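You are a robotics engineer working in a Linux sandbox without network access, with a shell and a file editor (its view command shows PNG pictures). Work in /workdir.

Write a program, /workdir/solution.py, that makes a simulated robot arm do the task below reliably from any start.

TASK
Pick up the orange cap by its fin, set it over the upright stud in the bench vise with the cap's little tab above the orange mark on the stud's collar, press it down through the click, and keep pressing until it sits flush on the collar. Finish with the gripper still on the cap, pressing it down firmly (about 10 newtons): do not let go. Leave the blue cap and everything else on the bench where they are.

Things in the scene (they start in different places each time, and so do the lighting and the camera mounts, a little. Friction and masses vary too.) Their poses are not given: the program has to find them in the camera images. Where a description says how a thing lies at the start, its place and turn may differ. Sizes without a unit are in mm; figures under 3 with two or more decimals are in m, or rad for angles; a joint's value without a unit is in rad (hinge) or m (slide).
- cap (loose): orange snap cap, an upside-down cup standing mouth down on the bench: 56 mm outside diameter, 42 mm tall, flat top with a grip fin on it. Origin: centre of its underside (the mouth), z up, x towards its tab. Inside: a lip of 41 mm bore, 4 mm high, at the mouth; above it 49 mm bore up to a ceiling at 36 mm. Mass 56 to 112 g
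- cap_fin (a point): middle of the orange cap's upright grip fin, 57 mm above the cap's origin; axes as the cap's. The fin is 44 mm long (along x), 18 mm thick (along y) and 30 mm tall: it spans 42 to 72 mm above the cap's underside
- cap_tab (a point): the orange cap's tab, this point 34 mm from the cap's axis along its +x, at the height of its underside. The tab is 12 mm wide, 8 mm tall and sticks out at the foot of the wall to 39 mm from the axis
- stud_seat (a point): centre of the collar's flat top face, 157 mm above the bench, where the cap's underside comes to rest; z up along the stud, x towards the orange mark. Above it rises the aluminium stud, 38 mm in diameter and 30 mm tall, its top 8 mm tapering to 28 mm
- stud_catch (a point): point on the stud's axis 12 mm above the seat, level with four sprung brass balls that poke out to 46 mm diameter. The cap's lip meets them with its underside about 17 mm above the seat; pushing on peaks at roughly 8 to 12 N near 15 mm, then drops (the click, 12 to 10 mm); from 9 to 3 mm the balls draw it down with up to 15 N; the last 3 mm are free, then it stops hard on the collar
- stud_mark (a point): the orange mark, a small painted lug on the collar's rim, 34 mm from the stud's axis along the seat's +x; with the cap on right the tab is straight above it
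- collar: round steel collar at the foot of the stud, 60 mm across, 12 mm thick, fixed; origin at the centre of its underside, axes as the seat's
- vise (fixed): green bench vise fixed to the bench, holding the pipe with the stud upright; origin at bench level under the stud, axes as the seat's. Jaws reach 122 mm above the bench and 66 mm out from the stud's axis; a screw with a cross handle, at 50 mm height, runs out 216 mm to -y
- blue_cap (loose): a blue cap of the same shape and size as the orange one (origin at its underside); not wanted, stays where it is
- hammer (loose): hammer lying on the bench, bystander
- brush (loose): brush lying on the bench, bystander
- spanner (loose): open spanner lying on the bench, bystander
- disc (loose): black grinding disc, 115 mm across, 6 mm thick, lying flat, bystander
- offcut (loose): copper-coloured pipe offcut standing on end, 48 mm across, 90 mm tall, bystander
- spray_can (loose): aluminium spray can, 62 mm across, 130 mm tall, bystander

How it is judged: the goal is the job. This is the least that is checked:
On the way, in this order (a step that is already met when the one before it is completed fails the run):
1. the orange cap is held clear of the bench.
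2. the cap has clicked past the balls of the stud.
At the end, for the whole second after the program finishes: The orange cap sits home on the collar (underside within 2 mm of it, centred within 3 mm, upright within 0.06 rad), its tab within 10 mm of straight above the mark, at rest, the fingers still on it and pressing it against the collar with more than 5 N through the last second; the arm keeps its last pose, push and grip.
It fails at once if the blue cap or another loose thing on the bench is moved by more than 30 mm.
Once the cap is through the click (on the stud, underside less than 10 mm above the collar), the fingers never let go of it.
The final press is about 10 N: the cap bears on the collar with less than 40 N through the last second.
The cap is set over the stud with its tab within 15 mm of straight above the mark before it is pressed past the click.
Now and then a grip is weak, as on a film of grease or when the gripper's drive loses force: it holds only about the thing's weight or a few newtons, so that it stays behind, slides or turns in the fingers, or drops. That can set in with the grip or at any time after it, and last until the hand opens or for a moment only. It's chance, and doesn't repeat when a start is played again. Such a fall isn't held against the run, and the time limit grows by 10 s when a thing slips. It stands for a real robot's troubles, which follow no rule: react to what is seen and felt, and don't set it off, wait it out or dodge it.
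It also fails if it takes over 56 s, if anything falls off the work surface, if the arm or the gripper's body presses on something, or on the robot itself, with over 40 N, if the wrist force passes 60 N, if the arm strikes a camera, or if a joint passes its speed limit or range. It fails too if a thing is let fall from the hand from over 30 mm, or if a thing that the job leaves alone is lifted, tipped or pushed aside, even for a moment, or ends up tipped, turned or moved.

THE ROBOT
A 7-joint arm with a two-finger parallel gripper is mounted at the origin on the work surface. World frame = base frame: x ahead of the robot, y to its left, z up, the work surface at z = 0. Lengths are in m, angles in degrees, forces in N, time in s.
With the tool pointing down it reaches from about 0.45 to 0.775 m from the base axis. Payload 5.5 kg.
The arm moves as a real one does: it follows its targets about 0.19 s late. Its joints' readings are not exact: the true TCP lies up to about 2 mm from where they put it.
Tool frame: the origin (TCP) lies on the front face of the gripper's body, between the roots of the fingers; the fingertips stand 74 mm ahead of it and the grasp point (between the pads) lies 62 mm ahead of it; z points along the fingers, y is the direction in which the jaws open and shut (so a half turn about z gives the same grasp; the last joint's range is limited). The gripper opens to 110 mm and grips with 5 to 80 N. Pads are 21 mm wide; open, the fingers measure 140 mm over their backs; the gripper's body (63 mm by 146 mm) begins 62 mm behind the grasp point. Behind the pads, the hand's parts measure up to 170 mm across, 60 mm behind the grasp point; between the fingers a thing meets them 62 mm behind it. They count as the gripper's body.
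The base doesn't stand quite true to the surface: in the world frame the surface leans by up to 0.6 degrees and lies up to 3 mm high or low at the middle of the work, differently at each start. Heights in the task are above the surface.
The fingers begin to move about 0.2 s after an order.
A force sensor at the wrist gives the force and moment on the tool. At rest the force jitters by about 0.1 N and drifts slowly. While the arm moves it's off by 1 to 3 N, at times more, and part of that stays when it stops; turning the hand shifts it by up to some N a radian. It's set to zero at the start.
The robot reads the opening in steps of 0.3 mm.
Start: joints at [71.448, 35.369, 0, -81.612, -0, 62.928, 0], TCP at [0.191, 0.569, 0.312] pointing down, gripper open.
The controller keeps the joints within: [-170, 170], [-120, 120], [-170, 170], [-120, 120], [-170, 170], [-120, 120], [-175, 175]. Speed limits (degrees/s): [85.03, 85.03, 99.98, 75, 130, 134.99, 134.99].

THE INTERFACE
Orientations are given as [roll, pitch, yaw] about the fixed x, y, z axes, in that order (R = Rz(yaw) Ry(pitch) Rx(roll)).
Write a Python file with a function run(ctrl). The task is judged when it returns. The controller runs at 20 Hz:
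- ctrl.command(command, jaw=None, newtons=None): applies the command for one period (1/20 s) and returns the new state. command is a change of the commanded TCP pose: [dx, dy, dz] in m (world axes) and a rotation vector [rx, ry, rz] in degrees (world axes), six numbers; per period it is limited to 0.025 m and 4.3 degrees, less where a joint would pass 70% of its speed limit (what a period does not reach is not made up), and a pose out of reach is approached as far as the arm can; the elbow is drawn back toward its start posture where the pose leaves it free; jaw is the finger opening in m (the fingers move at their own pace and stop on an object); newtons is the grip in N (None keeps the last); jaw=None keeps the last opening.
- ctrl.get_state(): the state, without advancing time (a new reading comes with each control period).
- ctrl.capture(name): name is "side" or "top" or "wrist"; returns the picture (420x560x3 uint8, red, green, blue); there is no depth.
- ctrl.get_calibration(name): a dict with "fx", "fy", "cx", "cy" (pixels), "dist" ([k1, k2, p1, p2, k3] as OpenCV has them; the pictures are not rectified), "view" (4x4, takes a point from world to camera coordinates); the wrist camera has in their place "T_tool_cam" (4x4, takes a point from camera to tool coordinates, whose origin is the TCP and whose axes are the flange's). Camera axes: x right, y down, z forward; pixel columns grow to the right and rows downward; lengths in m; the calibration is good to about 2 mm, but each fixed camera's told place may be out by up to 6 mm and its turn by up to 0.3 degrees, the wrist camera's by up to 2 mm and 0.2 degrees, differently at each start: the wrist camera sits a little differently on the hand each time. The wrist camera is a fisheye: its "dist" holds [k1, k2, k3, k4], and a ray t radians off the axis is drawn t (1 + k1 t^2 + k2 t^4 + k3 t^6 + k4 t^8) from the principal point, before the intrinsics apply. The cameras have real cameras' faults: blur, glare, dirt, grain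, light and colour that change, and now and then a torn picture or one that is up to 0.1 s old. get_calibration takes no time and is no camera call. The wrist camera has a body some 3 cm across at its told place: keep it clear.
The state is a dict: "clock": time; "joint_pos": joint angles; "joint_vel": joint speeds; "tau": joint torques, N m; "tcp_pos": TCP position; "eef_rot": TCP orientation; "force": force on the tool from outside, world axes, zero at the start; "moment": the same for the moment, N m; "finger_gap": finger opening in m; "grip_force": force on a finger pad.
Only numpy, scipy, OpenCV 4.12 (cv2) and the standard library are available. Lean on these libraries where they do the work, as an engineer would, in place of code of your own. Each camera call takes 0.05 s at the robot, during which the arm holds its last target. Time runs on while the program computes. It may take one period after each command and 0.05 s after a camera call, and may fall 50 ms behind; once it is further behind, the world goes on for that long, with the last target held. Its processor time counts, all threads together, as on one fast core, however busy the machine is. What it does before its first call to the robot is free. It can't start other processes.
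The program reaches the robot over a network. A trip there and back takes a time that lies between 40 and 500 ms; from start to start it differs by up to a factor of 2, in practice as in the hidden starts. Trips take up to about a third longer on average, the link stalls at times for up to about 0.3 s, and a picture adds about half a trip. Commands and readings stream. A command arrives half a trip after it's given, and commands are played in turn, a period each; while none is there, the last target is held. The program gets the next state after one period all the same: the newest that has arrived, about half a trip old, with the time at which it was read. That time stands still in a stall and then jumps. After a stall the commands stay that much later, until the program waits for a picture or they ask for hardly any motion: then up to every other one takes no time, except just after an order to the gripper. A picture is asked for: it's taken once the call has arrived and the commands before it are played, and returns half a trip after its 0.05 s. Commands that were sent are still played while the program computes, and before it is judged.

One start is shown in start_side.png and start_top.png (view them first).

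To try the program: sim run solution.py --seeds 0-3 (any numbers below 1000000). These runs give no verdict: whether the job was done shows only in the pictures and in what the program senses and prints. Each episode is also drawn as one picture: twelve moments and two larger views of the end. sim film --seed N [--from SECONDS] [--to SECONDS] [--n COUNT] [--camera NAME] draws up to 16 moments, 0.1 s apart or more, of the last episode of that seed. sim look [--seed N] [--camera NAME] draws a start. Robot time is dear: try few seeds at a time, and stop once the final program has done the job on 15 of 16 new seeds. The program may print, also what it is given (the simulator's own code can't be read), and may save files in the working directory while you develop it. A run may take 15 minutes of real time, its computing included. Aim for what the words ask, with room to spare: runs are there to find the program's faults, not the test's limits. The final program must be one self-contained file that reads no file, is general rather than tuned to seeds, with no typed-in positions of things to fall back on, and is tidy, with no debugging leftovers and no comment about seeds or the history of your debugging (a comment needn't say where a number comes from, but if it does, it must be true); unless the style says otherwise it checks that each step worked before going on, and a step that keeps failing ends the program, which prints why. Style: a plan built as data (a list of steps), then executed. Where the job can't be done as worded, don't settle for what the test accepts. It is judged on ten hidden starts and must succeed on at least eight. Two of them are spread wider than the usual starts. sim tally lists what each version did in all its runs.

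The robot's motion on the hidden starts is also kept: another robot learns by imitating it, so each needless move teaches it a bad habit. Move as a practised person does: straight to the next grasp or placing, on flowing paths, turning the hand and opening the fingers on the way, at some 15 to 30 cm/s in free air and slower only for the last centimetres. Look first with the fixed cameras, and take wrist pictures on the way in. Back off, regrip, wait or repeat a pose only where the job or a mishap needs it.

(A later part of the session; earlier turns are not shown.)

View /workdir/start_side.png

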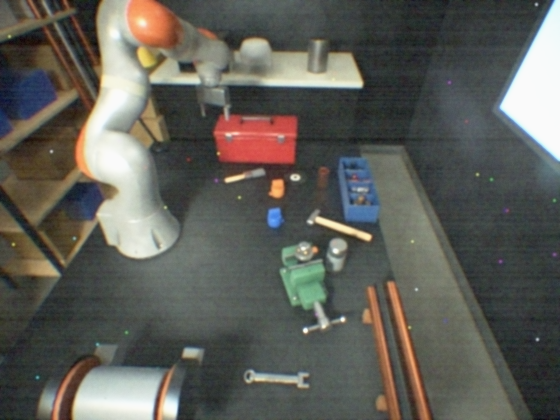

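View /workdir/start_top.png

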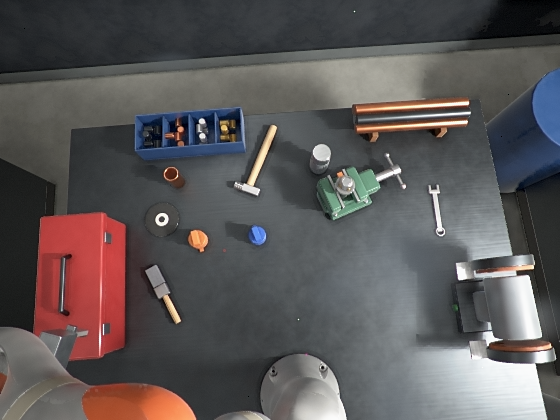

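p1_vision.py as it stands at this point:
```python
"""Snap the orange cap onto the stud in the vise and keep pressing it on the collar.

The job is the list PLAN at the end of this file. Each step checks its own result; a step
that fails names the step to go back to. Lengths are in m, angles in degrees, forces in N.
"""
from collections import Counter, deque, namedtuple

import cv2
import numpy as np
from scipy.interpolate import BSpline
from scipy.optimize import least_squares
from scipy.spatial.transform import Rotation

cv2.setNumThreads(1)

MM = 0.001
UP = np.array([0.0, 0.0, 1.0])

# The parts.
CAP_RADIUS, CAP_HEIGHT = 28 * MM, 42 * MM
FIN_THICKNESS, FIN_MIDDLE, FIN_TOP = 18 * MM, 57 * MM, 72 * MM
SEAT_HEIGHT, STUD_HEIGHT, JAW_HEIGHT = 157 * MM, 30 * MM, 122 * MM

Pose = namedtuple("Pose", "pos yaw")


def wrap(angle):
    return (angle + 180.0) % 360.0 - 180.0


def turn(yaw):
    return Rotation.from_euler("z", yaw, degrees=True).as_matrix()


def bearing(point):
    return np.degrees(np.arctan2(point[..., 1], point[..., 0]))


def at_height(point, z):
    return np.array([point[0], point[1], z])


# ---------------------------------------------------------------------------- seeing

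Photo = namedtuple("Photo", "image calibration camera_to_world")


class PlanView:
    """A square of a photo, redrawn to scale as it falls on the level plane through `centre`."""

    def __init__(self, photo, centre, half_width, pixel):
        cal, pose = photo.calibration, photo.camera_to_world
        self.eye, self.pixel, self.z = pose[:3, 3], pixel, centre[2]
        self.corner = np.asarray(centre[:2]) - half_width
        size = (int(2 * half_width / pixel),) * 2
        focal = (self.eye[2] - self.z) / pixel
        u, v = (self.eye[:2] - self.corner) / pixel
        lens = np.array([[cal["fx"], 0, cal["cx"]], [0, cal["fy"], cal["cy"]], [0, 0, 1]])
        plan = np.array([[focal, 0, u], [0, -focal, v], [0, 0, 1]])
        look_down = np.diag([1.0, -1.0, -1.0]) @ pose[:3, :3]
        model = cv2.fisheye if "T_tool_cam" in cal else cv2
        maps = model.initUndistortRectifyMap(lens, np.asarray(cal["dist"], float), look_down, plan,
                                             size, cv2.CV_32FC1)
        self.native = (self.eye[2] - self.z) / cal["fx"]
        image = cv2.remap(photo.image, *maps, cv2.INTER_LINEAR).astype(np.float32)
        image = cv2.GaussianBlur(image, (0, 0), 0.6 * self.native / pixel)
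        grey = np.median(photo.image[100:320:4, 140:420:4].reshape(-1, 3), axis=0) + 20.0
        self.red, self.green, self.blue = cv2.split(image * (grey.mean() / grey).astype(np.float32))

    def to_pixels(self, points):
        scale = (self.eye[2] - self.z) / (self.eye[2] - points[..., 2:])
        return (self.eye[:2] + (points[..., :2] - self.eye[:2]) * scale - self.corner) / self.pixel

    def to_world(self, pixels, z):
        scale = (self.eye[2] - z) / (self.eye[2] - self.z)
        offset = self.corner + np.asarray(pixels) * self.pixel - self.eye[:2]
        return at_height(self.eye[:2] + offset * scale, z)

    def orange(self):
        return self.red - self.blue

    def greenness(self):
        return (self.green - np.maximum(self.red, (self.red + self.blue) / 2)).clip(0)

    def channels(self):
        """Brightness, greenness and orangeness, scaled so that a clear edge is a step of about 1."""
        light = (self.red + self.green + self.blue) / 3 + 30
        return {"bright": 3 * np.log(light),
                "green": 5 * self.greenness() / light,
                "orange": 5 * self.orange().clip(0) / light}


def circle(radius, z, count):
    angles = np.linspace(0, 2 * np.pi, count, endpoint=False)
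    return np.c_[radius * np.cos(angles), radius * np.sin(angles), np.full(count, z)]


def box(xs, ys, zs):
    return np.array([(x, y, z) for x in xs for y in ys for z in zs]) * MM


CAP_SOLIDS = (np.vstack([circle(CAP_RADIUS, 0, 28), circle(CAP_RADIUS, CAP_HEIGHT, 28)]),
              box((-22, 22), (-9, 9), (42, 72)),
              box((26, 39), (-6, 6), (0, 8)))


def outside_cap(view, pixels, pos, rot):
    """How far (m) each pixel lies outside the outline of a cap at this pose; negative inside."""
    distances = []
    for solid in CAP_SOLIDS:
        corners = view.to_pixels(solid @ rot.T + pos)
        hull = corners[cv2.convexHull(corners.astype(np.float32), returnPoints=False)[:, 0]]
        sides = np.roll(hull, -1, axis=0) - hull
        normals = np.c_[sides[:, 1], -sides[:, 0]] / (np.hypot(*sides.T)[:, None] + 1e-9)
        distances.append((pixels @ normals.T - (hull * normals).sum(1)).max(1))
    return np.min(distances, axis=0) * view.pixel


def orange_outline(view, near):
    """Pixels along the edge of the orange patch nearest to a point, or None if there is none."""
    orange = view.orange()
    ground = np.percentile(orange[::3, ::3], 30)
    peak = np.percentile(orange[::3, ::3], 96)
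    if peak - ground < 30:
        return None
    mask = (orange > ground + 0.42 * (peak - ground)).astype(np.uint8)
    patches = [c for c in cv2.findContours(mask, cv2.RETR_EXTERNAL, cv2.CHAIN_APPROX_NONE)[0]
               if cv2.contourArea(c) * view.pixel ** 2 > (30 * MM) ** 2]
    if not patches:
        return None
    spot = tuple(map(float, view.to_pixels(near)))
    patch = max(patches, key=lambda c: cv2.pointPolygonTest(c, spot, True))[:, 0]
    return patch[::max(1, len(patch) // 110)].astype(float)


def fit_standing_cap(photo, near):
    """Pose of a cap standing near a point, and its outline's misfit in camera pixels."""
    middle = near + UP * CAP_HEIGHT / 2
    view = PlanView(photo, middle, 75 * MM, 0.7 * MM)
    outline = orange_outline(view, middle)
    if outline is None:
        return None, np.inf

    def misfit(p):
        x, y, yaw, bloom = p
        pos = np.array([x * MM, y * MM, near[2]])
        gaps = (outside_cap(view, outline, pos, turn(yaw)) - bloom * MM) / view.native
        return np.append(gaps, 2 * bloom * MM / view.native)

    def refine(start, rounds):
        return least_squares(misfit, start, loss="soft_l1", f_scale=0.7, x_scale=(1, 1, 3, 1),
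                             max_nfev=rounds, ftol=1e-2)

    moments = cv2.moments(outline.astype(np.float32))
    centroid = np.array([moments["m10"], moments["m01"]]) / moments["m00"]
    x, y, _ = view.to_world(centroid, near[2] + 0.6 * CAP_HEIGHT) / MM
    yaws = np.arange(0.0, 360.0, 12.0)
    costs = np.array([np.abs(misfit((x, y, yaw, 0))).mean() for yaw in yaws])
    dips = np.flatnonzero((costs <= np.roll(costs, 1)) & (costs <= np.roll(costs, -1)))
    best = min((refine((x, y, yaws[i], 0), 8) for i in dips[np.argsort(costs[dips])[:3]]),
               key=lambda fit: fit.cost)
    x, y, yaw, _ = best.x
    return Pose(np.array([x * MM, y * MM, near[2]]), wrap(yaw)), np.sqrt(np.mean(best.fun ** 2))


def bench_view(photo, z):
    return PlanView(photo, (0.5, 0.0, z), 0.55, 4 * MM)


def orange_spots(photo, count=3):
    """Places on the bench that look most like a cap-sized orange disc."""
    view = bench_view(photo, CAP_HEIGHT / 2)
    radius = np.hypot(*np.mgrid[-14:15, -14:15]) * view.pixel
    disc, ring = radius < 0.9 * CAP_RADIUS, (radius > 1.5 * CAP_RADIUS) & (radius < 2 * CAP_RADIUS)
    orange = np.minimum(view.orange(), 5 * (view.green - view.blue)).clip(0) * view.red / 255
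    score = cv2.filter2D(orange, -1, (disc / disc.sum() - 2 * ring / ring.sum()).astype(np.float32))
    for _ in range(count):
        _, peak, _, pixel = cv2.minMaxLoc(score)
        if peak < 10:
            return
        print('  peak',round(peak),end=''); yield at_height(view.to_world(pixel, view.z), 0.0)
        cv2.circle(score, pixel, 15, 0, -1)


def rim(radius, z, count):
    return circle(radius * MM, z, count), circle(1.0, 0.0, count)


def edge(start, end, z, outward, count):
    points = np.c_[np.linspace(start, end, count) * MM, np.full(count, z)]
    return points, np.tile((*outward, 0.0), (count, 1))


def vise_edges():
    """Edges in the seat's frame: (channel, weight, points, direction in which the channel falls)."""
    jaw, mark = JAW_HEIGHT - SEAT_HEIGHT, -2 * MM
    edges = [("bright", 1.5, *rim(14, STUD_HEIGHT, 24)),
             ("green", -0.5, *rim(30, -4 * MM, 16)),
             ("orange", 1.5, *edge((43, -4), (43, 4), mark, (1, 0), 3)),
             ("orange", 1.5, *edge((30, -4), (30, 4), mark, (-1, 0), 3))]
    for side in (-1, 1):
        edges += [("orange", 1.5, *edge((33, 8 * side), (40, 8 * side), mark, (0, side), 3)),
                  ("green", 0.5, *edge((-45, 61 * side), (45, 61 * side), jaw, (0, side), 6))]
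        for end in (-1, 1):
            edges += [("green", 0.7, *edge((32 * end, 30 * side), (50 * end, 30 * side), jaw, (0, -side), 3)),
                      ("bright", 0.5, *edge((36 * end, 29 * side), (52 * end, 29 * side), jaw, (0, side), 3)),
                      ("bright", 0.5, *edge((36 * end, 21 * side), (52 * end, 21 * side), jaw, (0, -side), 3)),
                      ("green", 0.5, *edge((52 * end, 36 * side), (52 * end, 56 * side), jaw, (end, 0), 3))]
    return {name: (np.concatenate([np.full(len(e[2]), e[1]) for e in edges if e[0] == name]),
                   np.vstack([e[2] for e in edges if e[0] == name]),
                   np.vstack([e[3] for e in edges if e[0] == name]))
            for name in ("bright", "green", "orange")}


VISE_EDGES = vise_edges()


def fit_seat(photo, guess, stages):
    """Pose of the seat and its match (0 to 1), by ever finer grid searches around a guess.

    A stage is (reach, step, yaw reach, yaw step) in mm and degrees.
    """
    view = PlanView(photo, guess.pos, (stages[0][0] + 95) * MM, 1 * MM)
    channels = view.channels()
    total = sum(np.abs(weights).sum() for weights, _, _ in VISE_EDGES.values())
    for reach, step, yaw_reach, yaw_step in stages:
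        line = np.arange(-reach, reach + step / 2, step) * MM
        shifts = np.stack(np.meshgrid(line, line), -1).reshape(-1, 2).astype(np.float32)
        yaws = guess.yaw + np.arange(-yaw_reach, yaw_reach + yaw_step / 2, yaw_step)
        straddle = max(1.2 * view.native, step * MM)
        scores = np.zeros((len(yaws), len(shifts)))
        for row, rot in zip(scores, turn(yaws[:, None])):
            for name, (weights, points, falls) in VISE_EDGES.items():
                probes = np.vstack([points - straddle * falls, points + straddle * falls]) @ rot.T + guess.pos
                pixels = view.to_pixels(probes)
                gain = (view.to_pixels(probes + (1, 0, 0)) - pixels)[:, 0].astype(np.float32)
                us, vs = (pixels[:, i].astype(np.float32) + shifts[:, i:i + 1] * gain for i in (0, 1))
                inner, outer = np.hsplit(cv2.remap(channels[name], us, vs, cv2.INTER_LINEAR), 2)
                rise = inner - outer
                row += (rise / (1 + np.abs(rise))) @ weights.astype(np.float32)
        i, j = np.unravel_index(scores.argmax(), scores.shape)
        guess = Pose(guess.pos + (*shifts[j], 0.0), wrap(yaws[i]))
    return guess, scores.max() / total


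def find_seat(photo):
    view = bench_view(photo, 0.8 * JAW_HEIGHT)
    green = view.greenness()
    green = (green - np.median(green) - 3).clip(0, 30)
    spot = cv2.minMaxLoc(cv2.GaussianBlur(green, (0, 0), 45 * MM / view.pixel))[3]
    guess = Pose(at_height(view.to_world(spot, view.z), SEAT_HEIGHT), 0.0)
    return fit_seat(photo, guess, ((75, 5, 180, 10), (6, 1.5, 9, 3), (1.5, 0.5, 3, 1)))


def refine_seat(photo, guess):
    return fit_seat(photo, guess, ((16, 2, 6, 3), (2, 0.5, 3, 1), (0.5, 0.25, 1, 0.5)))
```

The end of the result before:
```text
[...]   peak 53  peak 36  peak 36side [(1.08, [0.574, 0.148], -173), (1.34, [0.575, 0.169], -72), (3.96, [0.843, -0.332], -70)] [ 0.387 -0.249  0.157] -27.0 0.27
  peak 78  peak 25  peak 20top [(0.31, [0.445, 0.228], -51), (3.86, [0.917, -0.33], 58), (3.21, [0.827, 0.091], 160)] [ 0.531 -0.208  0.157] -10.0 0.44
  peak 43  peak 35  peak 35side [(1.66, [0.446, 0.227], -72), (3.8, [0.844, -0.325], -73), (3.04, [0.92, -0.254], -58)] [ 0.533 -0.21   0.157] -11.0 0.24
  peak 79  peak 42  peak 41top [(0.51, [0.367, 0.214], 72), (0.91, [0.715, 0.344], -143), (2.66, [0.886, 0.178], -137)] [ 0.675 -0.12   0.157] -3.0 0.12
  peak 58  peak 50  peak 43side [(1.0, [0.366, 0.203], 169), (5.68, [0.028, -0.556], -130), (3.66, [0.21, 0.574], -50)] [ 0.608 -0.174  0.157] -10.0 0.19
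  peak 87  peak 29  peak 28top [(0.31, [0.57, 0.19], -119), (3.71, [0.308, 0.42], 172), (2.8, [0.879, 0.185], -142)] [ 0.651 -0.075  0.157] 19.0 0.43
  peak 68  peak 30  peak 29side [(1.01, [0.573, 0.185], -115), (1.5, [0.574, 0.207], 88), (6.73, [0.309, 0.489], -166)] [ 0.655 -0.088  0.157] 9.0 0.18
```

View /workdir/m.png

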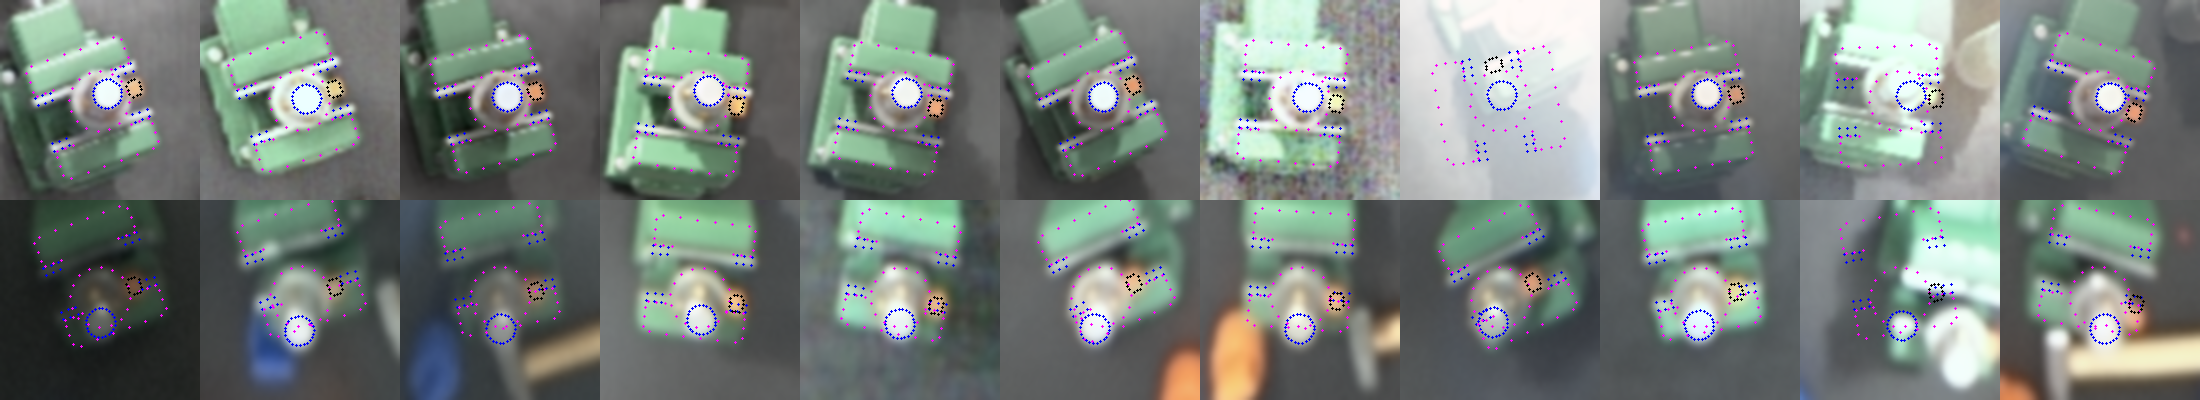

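```bash
cd /workdir; python3 - <<'E'
s=open('p1_vision.py').read()
s=s.replace("print('  peak',round(peak),end=''); ","")
s=s.replace("bench_view(photo, 0.8 * JAW_HEIGHT)","bench_view(photo, 0.6 * JAW_HEIGHT)").replace("((75, 5, 180, 10)","((85, 5, 180, 10)")
open('p1_vision.py','w').write(s)
E
cat > p2_robot.py <<'E'


# ---------------------------------------------------------------------------- moving

PERIOD = 0.05
GRASP_DEPTH, FINGER_LENGTH = 62 * MM, 74 * MM
SHOULDER_HEIGHT, UPPER_ARM, FOREARM, WRIST_TO_TCP = 0.36, 0.42, 0.40, 0.21
JOINT_RATES = 0.6 * np.array([85.0, 85.0, 75.0, 135.0])  # base, shoulder, elbow, last joint
CRUISE, ACCELERATION, TURN_RATE = 0.29, 0.7, 80.0
PHOTO_LAG = 1.8  # the arm's distance from its target in a photo, over that in the reading after it


def arm_angles(points, yaws):
    """Rough base, shoulder, elbow and last-joint angles along a path, with the tool pointing down."""
    out, up = np.hypot(points[:, 0], points[:, 1]), points[:, 2] + WRIST_TO_TCP - SHOULDER_HEIGHT
    cosine = (out ** 2 + up ** 2 - UPPER_ARM ** 2 - FOREARM ** 2) / (2 * UPPER_ARM * FOREARM)
    elbow = np.degrees(np.arccos(cosine.clip(-1, 1)))
    return np.c_[bearing(points), np.degrees(np.arctan2(out, up)) - elbow / 2, elbow, bearing(points) - yaws]


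class Arm:
    """The arm with its tool pointing down. Its yaw is the direction of the wrist camera's side."""

    def __init__(self, ctrl):
        self.ctrl = ctrl
        self.state = ctrl.get_state()
        self.history = deque([self.state], maxlen=20)
        self.jaw = self.grip = None
        self.target, self.target_yaw = self.pos.copy(), wrap(self.state["eef_rot"][2] + 180)
        self.lean = Rotation.from_matrix(self.tool_axes(self.target_yaw) @ self.rot.T).as_rotvec(degrees=True)

    @staticmethod
    def tool_axes(yaw):
        return turn(yaw) @ np.diag([-1.0, 1.0, -1.0])

    @property
    def pos(self):
        return np.asarray(self.state["tcp_pos"])

    @property
    def rot(self):
        return Rotation.from_euler("xyz", self.state["eef_rot"], degrees=True).as_matrix()

    @property
    def yaw(self):
        return self.target_yaw + wrap(self.state["eef_rot"][2] + 180 - self.target_yaw)

    @property
    def gap(self):
        return self.state["finger_gap"]

    def mean_force(self, count):
        return np.mean([state["force"] for state in list(self.history)[-count:]], axis=0)

    def tick(self, shift=(0.0, 0.0, 0.0), spin=0.0):
        """Shift and turn the target, for one control period."""
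        self.state = self.ctrl.command([*shift, *(self.lean + UP * spin)], jaw=self.jaw, newtons=self.grip)
        self.history.append(self.state)
        self.target, self.target_yaw, self.lean = self.target + shift, self.target_yaw + spin, np.zeros(3)

    def wait(self, seconds, until=lambda: False):
        for _ in range(round(seconds / PERIOD)):
            if until():
                return True
            self.tick()
        return until()

    def sweep(self, handles, yaw=None, turning=(0.0, 1.0), speed=CRUISE, arrival=0.0, watch=lambda: None):
        """Follow the Bezier curve from the target by way of `handles` to the last of them.

        The hand turns to `yaw` over the part `turning` of the curve. `watch` runs every period.
        """
        knots = np.repeat([0.0, 1.0], len(handles) + 1)
        along = np.linspace(0, 1, 150)
        points = BSpline(knots, np.vstack([self.target, *handles]), len(handles))(along)
        share = np.interp(along, turning, (0, 1))
        spin = 0.0 if yaw is None else yaw - self.target_yaw
        yaws = self.target_yaw + spin * share * share * (3 - 2 * share)
        cruising = np.c_[np.linalg.norm(np.diff(points, axis=0), axis=1) / speed,
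                         np.abs(np.diff(yaws)) / TURN_RATE,
                         np.abs(np.diff(arm_angles(points, yaws), axis=0)) / JOINT_RATES].max(1)
        progress = np.r_[0, np.cumsum(cruising + 1e-6)]
        ramp, done, pace = speed / ACCELERATION, 0.0, 0.0
        while done < progress[-1]:
            braking = np.sqrt((arrival / speed) ** 2 + 1.5 * (progress[-1] - done) / ramp)
            pace = min(1.0, pace + PERIOD / ramp, braking)
            done += pace * PERIOD
            *point, heading = (np.interp(done, progress, column) for column in np.c_[points, yaws].T)
            self.tick(point - self.target, heading - self.target_yaw)
            watch()

    def photo(self, name):
        image, calibration = self.ctrl.capture(name), self.ctrl.get_calibration(name)
        self.state = self.ctrl.get_state()
        if "view" in calibration:
            return Photo(image, calibration, np.linalg.inv(calibration["view"]))
        tool = np.eye(4)
        tool[:3, :3] = turn((PHOTO_LAG - 1) * (self.yaw - self.target_yaw)) @ self.rot
        tool[:3, 3] = self.target + PHOTO_LAG * (self.pos - self.target)
        return Photo(image, calibration, tool @ calibration["T_tool_cam"])
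E
cat > rec.py <<'E'

import pickle as _pk, time as _tm
class _Rec:
    def __init__(s,c): s.c=c; s.L={'st':[],'pics':[],'cal':{n:c.get_calibration(n) for n in ('top','side','wrist')},'notes':[],'photos':[]}
    def get_state(s): return s.c.get_state()
    def get_calibration(s,n): return s.c.get_calibration(n)
    def command(s,cmd,jaw=None,newtons=None):
        r=s.c.command(cmd,jaw=jaw,newtons=newtons); s.L['st'].append((r,np.array(cmd),jaw)); return r
    def capture(s,n): return s.c.capture(n)
_run=run
def run(ctrl):
    r=_Rec(ctrl); r.L['s0']=ctrl.get_state(); ph=Arm.photo
    def photo(self,n):
        p=ph(self,n); r.L['photos'].append((n,tuple(p),self.state,self.target.copy(),self.target_yaw)); return p
    Arm.photo=photo
    try: _run(r)
    finally:
        Arm.photo=ph
        f='/workdir/d/r_%d.pkl'%(_tm.time()*1000); print(f); _pk.dump(r.L,open(f,'wb'))
E
cat > x3.py <<'E'

def run(ctrl):
    a=Arm(ctrl); ph=a.photo('top'); cap,m=fit_standing_cap(ph,next(orange_spots(ph))); seat,ms=find_seat(ph); print(cap,m,seat,ms)
    a.jaw=.045; a.grip=40
    L=at_height(cap.pos,.2); hi=at_height(L,.3)
    a.sweep([(a.target+hi)/2,hi,L],cap.yaw,arrival=.03)
    cap,m=fit_standing_cap(a.photo('wrist'),cap.pos); print(cap,m)
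    G=at_height(cap.pos,.12)
    a.sweep([at_height(G,.17),G],cap.yaw,speed=.15)
    a.jaw=0; a.wait(1.0)
    y=turn(seat.yaw)[:,1]; L=at_height(seat.pos+.08*y,.33)
    a.sweep([G+UP*.14,at_height((G+L)/2,.33),L],seat.yaw,(.1,.95)); a.wait(.1)
    seat,ms=refine_seat(a.photo('wrist'),seat); print(seat,ms)
    a.sweep([at_height(seat.pos,.33),at_height(seat.pos,.12+.157+.035)],seat.yaw,speed=.15)
    a.wait(.5); f0=a.mean_force(4); print(a.target-a.pos,f0)
    for i in range(400):
        f=a.mean_force(1)-f0
        if f[2]>20 or np.hypot(*f[:2])>25: break
        a.tick((0,0,-.0003 if a.target[2]>.283 else -.00015))
    a.wait(1); a.photo('wrist')
    for d in ((1,0,0),(-1,0,0),(0,1,0),(0,-1,0)):
        for i in range(6): a.tick(np.array(d)*.0002)
        a.wait(.4)
    for i in range(20): a.tick((0,0,.0001))
    a.wait(.5)
E
cat p1_vision.py p2_robot.py x3.py rec.py > dev.py; sim run dev.py --seeds 5-6
cat > dump.py <<'E'
import pickle,glob,sys,numpy as np
np.set_printoptions(precision=1,suppress=True,linewidth=170,floatmode='fixed')
f=sorted(glob.glob('d/r_*'))[int(sys.argv[1])]; L=pickle.load(open(f,'rb')); t0,t1,st=map(float,sys.argv[2:5])
p=L['s0']['tcp_pos'].copy()
for i,(s,c,j) in enumerate(L['st']):
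    p=p+c[:3]
    if t0<=s['clock']<=t1 and i%st==0: print('%.2f'%s['clock'],'z %.2f'%(s['tcp_pos'][2]*1e3),'tgt-pos',((p-s['tcp_pos'])*1e3).round(2).tolist(),'F',s['force'],'M',s['moment']*100,'gap %.1f %.0f'%(s['finger_gap']*1e3,s['grip_force']),j)
E
python3 dump.py -1 3 30 2
```

```text
seed 5: stopped at 16.61 s: the force at the wrist passed 60 N (16.61 s, 0.14 s of it while the program computed)
  peaks (forces smoothed over 0.04 s; joint_speed as a share of its limit): {'wrist_N': 60.41, 'joint_speed': 0.35}
  printed:
    Pose(pos=array([0.45743797, 0.25810662, 0.        ]), yaw=np.float64(-3.484292222484953)) 0.24706020875392046 Pose(pos=array([ 0.431, -0.189,  0.157]), yaw=np.float64(-15.0)) 0.3707019403829413
    Pose(pos=array([0.4613749, 0.2541119, 0.       ]), yaw=np.float64(-3.4919868821798445)) 1.0962192247189688
    Pose(pos=array([ 0.43575, -0.1945 ,  0.157  ]), yaw=np.float64(-15.0)) 0.3820105831501847
    [-2.50433451e-05 -2.14322193e-04 -1.20905306e-04] [ 0.49191059 -0.49112792 -1.29829469]
    /workdir/d/r_1799222176485.pkl
seed 6: ran (20.22 s, 0.1 s of it while the program computed)
  peaks (forces smoothed over 0.04 s; joint_speed as a share of its limit): {'wrist_N': 40.63, 'joint_speed': 0.38}
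  printed:
    Pose(pos=array([0.5523986 , 0.10225766, 0.        ]), yaw=np.float64(-32.94828376375199)) 0.4826609368494774 Pose(pos=array([ 0.44 , -0.078,  0.157]), yaw=np.float64(-25.0)) 0.3390690785343364
    Pose(pos=array([0.55493779, 0.09790655, 0.        ]), yaw=np.float64(-29.970056531629552)) 0.7391955201835765
    Pose(pos=array([ 0.4395, -0.081 ,  0.157 ]), yaw=np.float64(-24.0)) 0.3257188226206828
    [-9.74979325e-05 -2.66845076e-04 -2.38500487e-04] [ 0.2280873  -1.34881791 -0.92807399]
    /workdir/d/r_1799222182084.pkl
seed 5 drawn, picture: /workdir/pics/film_18_5.png
seed 6 drawn, picture: /workdir/pics/film_18_6.png
2 run
3.11 z 202.42 tgt-pos [0.94, -1.35, -7.6] F [ 0.2 -0.9 -0.2] M [-4.0  0.1 -4.8] gap 45.0 0 0.045
3.21 z 200.69 tgt-pos [1.34, -2.23, -18.03] F [ 0.5 -0.6  1.3] M [-0.9 -2.1 -2.3] gap 45.0 0 0.045
3.31 z 197.57 tgt-pos [1.61, -2.84, -29.84] F [ 0.0 -0.7  1.1] M [-1.7  0.3 -4.7] gap 45.0 0 0.045
3.41 z 190.01 tgt-pos [1.4, -2.66, -37.26] F [-0.4  0.4  1.8] M [-2.4 -0.5 -3.4] gap 45.0 0 0.045
3.51 z 178.26 tgt-pos [1.0, -1.97, -40.5] F [ 1.4 -1.0 -0.6] M [-2.1 -2.1 -3.1] gap 45.0 0 0.045
3.61 z 164.85 tgt-pos [0.54, -1.24, -39.28] F [-0.3 -1.6  1.3] M [-4.8  0.4 -3.3] gap 45.0 0 0.045
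3.71 z 150.95 tgt-pos [0.17, -0.61, -30.95] F [-0.4 -1.0 -0.0] M [-2.4 -2.2 -1.5] gap 45.0 0 0.045
3.81 z 137.62 tgt-pos [0.05, -0.26, -17.62] F [-0.0 -1.5 -0.5] M [-2.9 -0.1 -2.5] gap 45.0 0 0
3.91 z 127.86 tgt-pos [0.05, -0.07, -7.86] F [-0.2 -0.1 -1.7] M [-2.1 -0.7 -2.7] gap 45.0 0 0
4.01 z 123.01 tgt-pos [0.07, -0.01, -3.01] F [-0.1 -0.7 -0.8] M [-4.1 -0.9 -2.2] gap 45.0 0 0
4.11 z 121.09 tgt-pos [0.05, 0.0, -1.09] F [-0.1 -1.2  0.1] M [-2.0 -1.1 -2.5] gap 27.9 0 0
4.21 z 120.65 tgt-pos [-0.07, -0.06, -0.65] F [-2.4 -0.6 16.5] M [-29.0  71.4  -6.0] gap 18.0 40 0
4.31 z 120.60 tgt-pos [-0.2, -0.03, -0.6] F [-2.9 -0.7 20.7] M [-36.5  87.6  -5.4] gap 18.0 40 0
4.41 z 120.20 tgt-pos [-0.12, -0.05, -0.2] F [ 0.7 -0.4  2.6] M [ 0.4 -9.4 -2.3] gap 18.0 32 0
4.51 z 120.10 tgt-pos [-0.1, -0.04, -0.1] F [ 0.6 -0.5  2.9] M [ 3.1 -9.2 -2.4] gap 18.0 32 0
4.61 z 120.09 tgt-pos [-0.09, -0.04, -0.09] F [ 0.8 -0.5  2.7] M [ 1.9 -6.4 -3.1] gap 18.0 32 0
4.71 z 120.11 tgt-pos [-0.11, -0.06, -0.11] F [ 0.5 -0.4  2.6] M [ 4.4 -7.0 -3.7] gap 18.0 32 0
4.81 z 120.07 tgt-pos [-0.09, -0.08, 5.18] F [ 0.6 -0.7  2.6] M [ 2.4 -7.2 -3.5] gap 18.0 32 0
4.91 z 120.10 tgt-pos [-0.27, -0.35, 17.39] F [ 0.6 -0.9 -0.6] M [-3.5 -3.7 -4.2] gap 18.0 32 0
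5.01 z 121.69 tgt-pos [-0.89, -1.25, 35.0] F [ 0.5 -0.8 -2.0] M [-3.3  1.1 -1.5] gap 18.0 32 0
5.11 z 127.84 tgt-pos [-2.83, -3.81, 54.89] F [ 1.6 -1.5 -3.5] M [-1.8  0.2 -2.8] gap 18.0 32 0
5.21 z 139.99 tgt-pos [-6.35, -8.25, 71.06] F [-0.4 -0.9 -3.0] M [-0.9 -2.7 -2.7] gap 18.0 32 0
5.31 z 158.73 tgt-pos [-11.2, -14.22, 79.82] F [ 0.8  0.1 -3.7] M [ 1.3 -1.7 -0.8] gap 18.0 32 0
5.41 z 182.81 tgt-pos [-17.02, -21.42, 81.81] F [ 2.1 -0.6 -2.2] M [ 1.4 -3.4 -4.7] gap 18.0 32 0
5.51 z 209.30 tgt-pos [-23.7, -29.7, 79.05] F [ 2.3 -0.5  1.7] M [ 3.9 -4.7 -1.8] gap 18.0 32 0
5.61 z 236.03 tgt-pos [-31.1, -38.93, 72.34] F [0.2 0.0 0.5] M [ 3.0 -2.6 -5.0] gap 18.0 32 0
5.71 z 261.68 tgt-pos [-36.55, -45.69, 59.53] F [0.8 0.3 0.2] M [ 3.5 -3.7 -3.8] gap 18.0 32 0
5.81 z 284.97 tgt-pos [-37.71, -46.99, 42.51] F [-1.0 -0.2  1.9] M [ 2.2 -4.4 -3.6] gap 18.0 32 0
5.91 z 303.95 tgt-pos [-34.06, -42.1, 25.7] F [-0.2 -0.4  0.8] M [-1.0  0.1 -3.3] gap 18.0 32 0
6.01 z 316.90 tgt-pos [-26.52, -32.55, 13.09] F [-0.5 -0.9  0.9] M [-4.8  1.9 -2.2] gap 18.0 32 0
6.11 z 324.31 tgt-pos [-15.99, -19.38, 5.69] F [-2.4 -1.6  0.6] M [-6.0  5.7 -3.1] gap 18.0 32 0
6.43 z 329.75 tgt-pos [-1.64, -2.66, 0.24] F [-0.5 -0.8 -0.7] M [-5.2  1.2 -3.2] gap 18.0 32 0
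6.53 z 329.90 tgt-pos [-4.66, -9.95, 0.02] F [-0.4 -0.9 -1.0] M [-1.6  2.3 -1.8] gap 18.0 32 0
6.63 z 329.94 tgt-pos [-10.02, -22.0, -0.42] F [ 0.1 -0.5 -1.4] M [ 2.9 -1.4 -2.3] gap 18.0 32 0
6.73 z 329.85 tgt-pos [-14.09, -31.08, -1.27] F [ 1.1  1.3 -0.6] M [ 6.7 -3.5 -1.2] gap 18.0 32 0
6.83 z 329.68 tgt-pos [-16.28, -35.64, -2.83] F [1.4 0.2 0.3] M [ 1.3 -2.0 -2.5] gap 18.0 32 0
6.93 z 329.10 tgt-pos [-17.08, -37.11, -5.52] F [ 0.2 -0.5  0.9] M [-3.6 -0.3 -4.1] gap 18.0 32 0
7.03 z 328.00 tgt-pos [-16.05, -34.74, -10.36] F [-0.6  0.3 -0.3] M [-1.5 -1.9 -0.7] gap 18.0 32 0
7.13 z 325.84 tgt-pos [-11.28, -24.15, -13.84] F [ 0.3 -0.1  1.0] M [-2.5  0.1 -3.3] gap 18.0 32 0
7.23 z 321.85 tgt-pos [-5.99, -12.51, -9.85] F [-0.7 -1.8 -1.0] M [-11.1   3.7  -0.3] gap 18.0 32 0
7.33 z 316.94 tgt-pos [-2.51, -5.19, -4.94] F [-0.4 -1.4 -0.4] M [-8.5  3.2 -1.9] gap 18.0 32 0
7.43 z 313.97 tgt-pos [-0.94, -2.01, -1.97] F [ 0.3 -0.7 -0.8] M [-4.1  0.8 -3.0] gap 18.0 32 0
7.53 z 312.71 tgt-pos [-0.32, -0.74, -0.71] F [ 0.1 -1.3 -1.1] M [-3.6  0.3 -3.2] gap 18.0 32 0
7.63 z 312.24 tgt-pos [-0.1, -0.27, -0.24] F [ 0.4 -0.8 -0.7] M [-1.3 -2.3 -2.7] gap 18.0 32 0
7.73 z 312.05 tgt-pos [-0.0, -0.12, -0.65] F [ 0.4 -0.7 -0.3] M [-0.7 -1.6 -2.2] gap 18.0 32 0
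7.83 z 311.98 tgt-pos [0.02, -0.05, -1.18] F [ 0.4 -0.5 -0.5] M [-3.2 -1.9 -2.2] gap 18.0 32 0
7.93 z 311.70 tgt-pos [0.03, -0.02, -1.5] F [ 0.3 -0.8 -0.4] M [-1.3 -2.1 -2.5] gap 18.0 32 0
8.03 z 311.25 tgt-pos [0.03, -0.03, -1.65] F [ 0.2 -0.9 -0.8] M [-0.5 -0.1 -2.3] gap 18.0 32 0
8.13 z 310.69 tgt-pos [0.03, -0.01, -1.69] F [-0.1 -0.9 -0.4] M [-1.6 -0.7 -3.4] gap 18.0 32 0
8.23 z 310.11 tgt-pos [0.03, -0.03, -1.71] F [ 0.3 -1.0 -0.7] M [-0.3 -2.3 -3.6] gap 18.0 32 0
8.33 z 309.53 tgt-pos [0.01, -0.04, -1.73] F [-0.1 -0.7 -0.5] M [-1.1  0.5 -2.3] gap 18.0 32 0
8.43 z 308.93 tgt-pos [0.03, -0.01, -1.73] F [ 0.3 -0.4 -0.6] M [-1.0 -1.2 -1.2] gap 18.0 32 0
8.53 z 308.34 tgt-pos [0.02, -0.02, -1.74] F [-0.1 -0.6 -0.5] M [-1.6 -1.2 -2.2] gap 18.0 32 0
8.63 z 307.71 tgt-pos [0.04, -0.01, -1.71] F [-0.0 -0.8 -0.6] M [-1.1 -2.3 -3.1] gap 18.0 32 0
8.73 z 307.13 tgt-pos [0.02, -0.01, -1.73] F [ 0.2 -0.6 -0.3] M [-0.3 -1.7 -2.4] gap 18.0 32 0
8.83 z 306.52 tgt-pos [0.03, -0.02, -1.72] F [ 0.1 -0.7 -0.4] M [-1.2 -0.4 -1.8] gap 18.0 32 0
8.93 z 305.94 tgt-pos [0.01, -0.03, -1.74] F [-0.0 -0.7 -0.7] M [-2.6 -0.8 -2.2] gap 18.0 32 0
9.03 z 305.32 tgt-pos [0.03, -0.01, -1.72] F [ 0.2 -0.6 -0.4] M [-0.1 -1.4 -0.5] gap 18.0 32 0
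9.13 z 304.73 tgt-pos [0.02, -0.0, -1.73] F [ 0.1 -0.9 -0.8] M [-2.1 -1.1 -3.3] gap 18.0 32 0
9.23 z 304.13 tgt-pos [0.02, -0.02, -1.73] F [ 0.1 -1.4 -0.8] M [-2.1  1.0 -4.6] gap 18.0 32 0
9.33 z 303.53 tgt-pos [0.02, -0.0, -1.73] F [ 0.8 -1.0 -0.5] M [ 3.1 -9.6 -4.0] gap 18.0 32 0
9.43 z 302.95 tgt-pos [-0.03, -0.01, -1.75] F [ 0.9 -0.5 -0.1] M [ 12.8 -16.3  -4.4] gap 18.0 32 0
9.53 z 302.36 tgt-pos [-0.04, -0.04, -1.76] F [ 1.0 -0.1  1.1] M [ 28.1 -23.1  -3.0] gap 18.0 32 0
9.63 z 301.79 tgt-pos [-0.08, -0.08, -1.79] F [1.5 1.1 1.6] M [ 53.0 -31.5  -3.8] gap 18.0 32 0
9.73 z 301.23 tgt-pos [-0.12, -0.14, -1.83] F [1.2 2.4 2.5] M [ 80.6 -42.6  -3.6] gap 18.0 32 0
9.83 z 300.64 tgt-pos [-0.14, -0.2, -1.84] F [1.6 2.7 3.0] M [ 92.3 -40.7  -2.0] gap 18.0 32 0
9.93 z 300.04 tgt-pos [-0.13, -0.16, -1.84] F [1.3 3.0 3.1] M [ 91.8 -40.4  -2.1] gap 18.0 32 0
10.03 z 299.48 tgt-pos [-0.2, -0.2, -1.88] F [2.8 4.3 4.5] M [125.7 -66.0  -0.4] gap 18.0 32 0
10.13 z 298.94 tgt-pos [-0.3, -0.25, -1.94] F [3.3 5.8 6.5] M [162.3 -86.6  -2.0] gap 18.0 33 0
10.23 z 298.40 tgt-pos [-0.38, -0.33, -2.0] F [4.2 6.3 7.5] M [ 186.1 -108.2   -2.2] gap 18.0 32 0
10.33 z 297.83 tgt-pos [-0.43, -0.37, -2.03] F [4.5 6.9 8.1] M [ 205.3 -119.7   -3.7] gap 18.0 32 0
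10.43 z 297.20 tgt-pos [-0.43, -0.4, -2.0] F [ 4.3  8.3 -1.3] M [ 223.5 -108.2   -2.9] gap 18.0 29 0
10.53 z 296.45 tgt-pos [-0.32, -0.48, -1.85] F [5.2 9.4 1.6] M [ 241.7 -120.0   -4.6] gap 18.0 32 0
10.63 z 295.87 tgt-pos [-0.31, -0.51, -1.87] F [4.7 9.0 1.9] M [ 246.6 -119.8   -2.3] gap 18.2 32 0
10.73 z 295.27 tgt-pos [-0.33, -0.51, -1.87] F [4.7 9.2 1.7] M [ 251.1 -120.4   -2.1] gap 18.2 32 0
10.83 z 294.68 tgt-pos [-0.35, -0.51, -1.88] F [4.8 9.2 2.0] M [ 252.0 -118.7   -2.6] gap 18.2 32 0
10.93 z 294.09 tgt-pos [-0.35, -0.52, -1.89] F [4.4 9.3 2.6] M [ 253.1 -118.5   -2.3] gap 18.2 32 0
11.03 z 293.52 tgt-pos [-0.38, -0.48, -1.92] F [4.2 8.7 5.6] M [ 239.0 -120.5   -3.9] gap 18.2 32 0
11.13 z 293.04 tgt-pos [-0.47, -0.43, -2.04] F [4.7 7.9 9.1] M [ 233.9 -123.8   -4.0] gap 18.2 33 0
11.23 z 292.53 tgt-pos [-0.55, -0.45, -2.13] F [ 5.1  8.6 12.9] M [ 247.3 -127.5   -3.6] gap 18.2 33 0
11.33 z 292.01 tgt-pos [-0.63, -0.45, -2.21] F [ 4.8  9.4 13.1] M [ 257.8 -126.2   -2.5] gap 18.2 32 0
11.43 z 291.41 tgt-pos [-0.62, -0.45, -2.21] F [ 5.4  9.1 14.4] M [ 256.2 -133.7   -4.5] gap 18.2 32 0
11.53 z 290.81 tgt-pos [-0.64, -0.47, -2.21] F [ 5.9  9.5 13.7] M [ 261.6 -141.8   -3.2] gap 18.2 32 0
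11.63 z 290.20 tgt-pos [-0.64, -0.49, -2.2] F [ 6.0  9.3 11.9] M [ 260.5 -146.7   -3.9] gap 18.2 32 0
11.73 z 289.53 tgt-pos [-0.6, -0.48, -2.13] F [ 6.3 10.0  9.8] M [ 262.3 -149.1   -2.4] gap 18.2 32 0
11.83 z 288.90 tgt-pos [-0.57, -0.49, -2.1] F [6.4 9.4 7.8] M [ 262.8 -147.7   -3.3] gap 18.2 32 0
11.93 z 288.24 tgt-pos [-0.51, -0.52, -2.04] F [5.9 9.3 6.2] M [ 254.3 -142.8   -3.5] gap 18.2 32 0
12.03 z 287.58 tgt-pos [-0.47, -0.51, -1.98] F [5.4 9.9 3.9] M [ 257.2 -139.5   -3.1] gap 18.2 32 0
12.13 z 286.95 tgt-pos [-0.44, -0.51, -1.95] F [6.0 9.4 3.7] M [ 256.4 -139.2   -2.4] gap 18.2 32 0
12.22 z 286.38 tgt-pos [-0.41, -0.53, -1.98] F [5.5 9.6 3.3] M [ 256.3 -136.7   -3.4] gap 18.2 32 0
12.22 z 286.38 tgt-pos [-0.41, -0.53, -2.58] F [5.5 9.6 3.3] M [ 256.3 -136.7   -3.4] gap 18.2 32 0
12.43 z 285.23 tgt-pos [-0.4, -0.5, -2.03] F [5.3 9.5 2.5] M [ 255.9 -133.4   -2.7] gap 18.2 32 0
12.53 z 284.94 tgt-pos [-0.36, -0.49, -2.19] F [5.3 9.2 1.7] M [ 247.2 -131.3   -4.5] gap 18.2 32 0
12.63 z 284.57 tgt-pos [-0.37, -0.54, -2.12] F [5.7 9.0 1.2] M [ 249.8 -127.8   -4.4] gap 18.2 32 0
12.73 z 284.03 tgt-pos [-0.33, -0.51, -1.88] F [ 4.7  9.2 -0.1] M [ 250.6 -122.1   -3.0] gap 18.2 32 0
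12.83 z 283.47 tgt-pos [-0.3, -0.54, -1.62] F [ 4.7  9.5 -1.5] M [ 250.0 -119.4   -3.2] gap 18.2 32 0
12.93 z 282.97 tgt-pos [-0.25, -0.53, -1.42] F [ 4.9 10.0 -2.1] M [ 256.8 -116.2   -1.0] gap 18.2 32 0
13.03 z 282.68 tgt-pos [-0.38, -0.75, -1.43] F [ 6.0 15.5  3.3] M [ 393.7 -129.0   -0.8] gap 18.0 40 0
13.13 z 282.54 tgt-pos [-0.5, -0.77, -1.59] F [ 5.9 14.8 11.9] M [ 379.8 -107.2    1.7] gap 18.0 40 0
13.23 z 282.41 tgt-pos [-0.61, -0.74, -1.76] F [ 6.0 14.7 18.8] M [384.7 -95.8   2.6] gap 18.0 40 0
13.33 z 282.26 tgt-pos [-0.71, -0.73, -1.76] F [ 6.4 14.6 24.5] M [392.9 -95.3   0.1] gap 18.0 40 0
13.43 z 282.11 tgt-pos [-0.87, -0.7, -1.61] F [ 7.5 13.8 27.5] M [ 364.5 -122.0   -4.8] gap 18.0 40 0
13.53 z 281.96 tgt-pos [-1.08, -0.63, -1.46] F [ 8.7 14.4 31.6] M [ 362.7 -140.1   -4.8] gap 18.0 40 0
13.63 z 281.76 tgt-pos [-1.2, -0.64, -1.26] F [10.2 14.0 32.1] M [ 345.5 -172.2   -6.6] gap 18.0 40 0
13.73 z 281.66 tgt-pos [-1.29, -0.64, -1.16] F [10.5 13.9 35.0] M [ 354.8 -176.0   -8.3] gap 18.0 40 0
13.83 z 281.64 tgt-pos [-1.33, -0.65, -1.14] F [10.2 14.2 36.6] M [ 358.8 -168.9   -7.3] gap 18.0 40 0
13.93 z 281.63 tgt-pos [-1.33, -0.62, -1.13] F [10.6 14.1 35.7] M [ 352.3 -179.0   -7.4] gap 18.0 40 0
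14.03 z 281.63 tgt-pos [-1.34, -0.63, -1.13] F [10.5 14.2 36.0] M [ 352.9 -179.4   -5.8] gap 18.0 40 0
14.13 z 281.61 tgt-pos [-1.33, -0.61, -1.11] F [10.5 14.2 36.0] M [ 355.0 -177.7   -6.5] gap 18.0 40 0
14.23 z 281.62 tgt-pos [-1.34, -0.64, -1.12] F [10.6 14.1 35.9] M [ 353.0 -178.4   -7.0] gap 18.0 40 0
14.53 z 281.62 tgt-pos [-1.13, -0.62, -1.12] F [10.5 14.1 36.1] M [ 353.4 -177.3   -6.9] gap 18.0 40 0
14.63 z 281.61 tgt-pos [-0.73, -0.6, -1.11] F [10.5 13.8 36.0] M [ 343.5 -172.8   -7.2] gap 18.0 40 0
14.73 z 281.58 tgt-pos [-0.38, -0.66, -1.08] F [10.0 14.4 35.2] M [ 359.0 -166.7   -8.0] gap 18.0 40 0
14.83 z 281.54 tgt-pos [-0.34, -0.67, -1.04] F [ 8.6 14.0 34.7] M [ 354.2 -133.2   -8.8] gap 18.0 40 0
14.93 z 281.46 tgt-pos [-0.56, -0.63, -0.96] F [ 7.3 14.4 32.4] M [ 349.5 -114.6   -8.4] gap 18.0 40 0
15.03 z 281.40 tgt-pos [-0.71, -0.64, -0.9] F [ 6.4 14.4 31.8] M [350.2 -88.2 -10.6] gap 18.0 40 0
15.13 z 281.36 tgt-pos [-0.82, -0.64, -0.86] F [ 5.9 14.3 31.6] M [338.1 -73.7 -13.7] gap 18.0 40 0
15.23 z 281.36 tgt-pos [-1.04, -0.65, -0.86] F [ 5.4 14.0 32.0] M [338.4 -65.0 -12.4] gap 18.0 40 0
15.33 z 281.36 tgt-pos [-1.46, -0.66, -0.86] F [ 5.2 14.2 31.7] M [337.4 -63.9 -13.0] gap 18.0 40 0
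15.43 z 281.37 tgt-pos [-1.83, -0.64, -0.87] F [ 6.3 14.5 31.2] M [339.7 -86.7 -10.9] gap 18.0 40 0
15.53 z 281.38 tgt-pos [-1.9, -0.67, -0.88] F [ 8.7 14.4 29.9] M [ 344.2 -140.8  -13.6] gap 18.0 40 0
15.63 z 281.43 tgt-pos [-1.72, -0.66, -0.93] F [11.1 14.4 28.7] M [ 342.9 -192.1   -7.8] gap 18.0 40 0
15.73 z 281.46 tgt-pos [-1.54, -0.64, -0.96] F [12.2 14.8 28.0] M [ 345.5 -229.7   -8.8] gap 18.0 40 0
15.83 z 281.46 tgt-pos [-1.44, -0.65, -0.96] F [13.1 14.6 27.4] M [ 348.9 -251.0   -5.9] gap 18.0 40 0
15.93 z 281.48 tgt-pos [-1.43, -0.46, -0.98] F [13.1 14.7 27.5] M [ 350.5 -249.9   -6.1] gap 18.0 40 0
16.03 z 281.48 tgt-pos [-1.39, -0.04, -0.98] F [13.5 14.8 27.5] M [ 349.5 -252.1   -5.2] gap 18.0 40 0
16.13 z 281.49 tgt-pos [-1.4, 0.31, -0.99] F [13.0 13.4 27.6] M [ 321.1 -250.4   -4.1] gap 18.0 40 0
16.23 z 281.46 tgt-pos [-1.35, 0.36, -0.96] F [12.4 10.4 27.6] M [ 257.7 -229.8   -5.4] gap 18.0 40 0
16.33 z 281.47 tgt-pos [-1.3, 0.13, -0.97] F [11.2  8.1 27.4] M [ 205.5 -206.7   -2.4] gap 18.0 40 0
16.43 z 281.45 tgt-pos [-1.22, -0.02, -0.95] F [10.3  6.6 28.1] M [ 167.2 -177.2   -3.8] gap 18.0 40 0
16.53 z 281.42 tgt-pos [-1.16, -0.1, -0.92] F [ 9.3  5.4 28.3] M [ 144.6 -153.2   -2.4] gap 18.0 40 0
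16.63 z 281.42 tgt-pos [-1.12, -0.35, -0.92] F [ 9.3  5.0 28.3] M [ 130.5 -152.6   -1.5] gap 18.0 40 0
16.73 z 281.43 tgt-pos [-1.13, -0.73, -0.93] F [ 9.2  5.0 28.2] M [ 127.6 -151.2   -0.3] gap 18.0 40 0
16.83 z 281.42 tgt-pos [-1.13, -1.08, -0.92] F [ 9.2  5.9 28.3] M [ 146.8 -152.8   -3.1] gap 18.0 40 0
16.93 z 281.41 tgt-pos [-1.12, -1.15, -0.91] F [ 9.6  8.8 28.5] M [ 211.3 -156.7   -5.1] gap 18.0 40 0
17.03 z 281.42 tgt-pos [-1.15, -1.04, -0.92] F [ 9.9 12.5 28.4] M [ 304.8 -166.3   -8.1] gap 18.0 40 0
17.05 z 281.41 tgt-pos [-1.14, -0.99, -0.91] F [10.0 13.5 28.8] M [ 320.6 -167.8   -9.1] gap 18.0 40 0
17.23 z 281.40 tgt-pos [-1.14, -0.83, -0.9] F [ 9.9 17.1 29.2] M [ 398.7 -170.7   -7.8] gap 18.0 40 0
17.33 z 281.40 tgt-pos [-1.15, -0.81, -0.8] F [10.1 17.7 29.1] M [ 410.2 -172.9   -7.2] gap 18.0 40 0
17.43 z 281.40 tgt-pos [-1.15, -0.81, -0.6] F [10.2 17.9 29.1] M [ 412.9 -171.7  -10.1] gap 18.0 40 0
17.53 z 281.42 tgt-pos [-1.16, -0.82, -0.42] F [10.4 18.0 28.9] M [ 412.3 -172.5   -9.5] gap 18.0 40 0
17.63 z 281.46 tgt-pos [-1.13, -0.78, -0.26] F [10.1 17.0 24.7] M [ 397.1 -180.4   -8.0] gap 18.0 40 0
17.73 z 281.52 tgt-pos [-1.08, -0.79, -0.12] F [10.6 16.3 19.4] M [ 386.8 -198.4   -7.8] gap 18.0 40 0
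17.83 z 281.61 tgt-pos [-1.0, -0.77, -0.01] F [10.9 15.8 14.2] M [ 381.4 -218.6   -7.7] gap 18.0 40 0
17.93 z 281.67 tgt-pos [-0.91, -0.73, 0.13] F [10.9 15.0  9.3] M [ 372.4 -226.2   -7.3] gap 18.0 40 0
18.03 z 281.77 tgt-pos [-0.83, -0.74, 0.23] F [10.8 14.9  4.7] M [ 363.1 -237.1   -7.3] gap 18.0 40 0
18.13 z 281.84 tgt-pos [-0.74, -0.74, 0.36] F [10.6 14.3  0.4] M [ 355.8 -240.8   -6.5] gap 18.0 40 0
18.23 z 281.95 tgt-pos [-0.66, -0.74, 0.45] F [10.4 14.3 -3.2] M [ 355.3 -245.4   -6.3] gap 18.0 40 0
18.33 z 282.07 tgt-pos [-0.6, -0.73, 0.43] F [10.1 14.1 -4.1] M [ 361.7 -245.4   -6.8] gap 18.0 40 0
18.43 z 282.24 tgt-pos [-0.59, -0.76, 0.26] F [10.2 14.7 -4.2] M [ 365.5 -242.7   -5.3] gap 18.0 40 0
18.53 z 282.44 tgt-pos [-0.6, -0.76, 0.06] F [10.0 14.6 -3.9] M [ 364.4 -241.1   -5.8] gap 18.0 40 0
18.63 z 282.52 tgt-pos [-0.59, -0.77, -0.02] F [ 9.9 14.2 -4.0] M [ 359.8 -239.3   -4.0] gap 18.0 40 0
18.73 z 282.56 tgt-pos [-0.58, -0.77, -0.06] F [10.1 14.3 -3.5] M [ 363.8 -239.2   -3.1] gap 18.0 40 0
```

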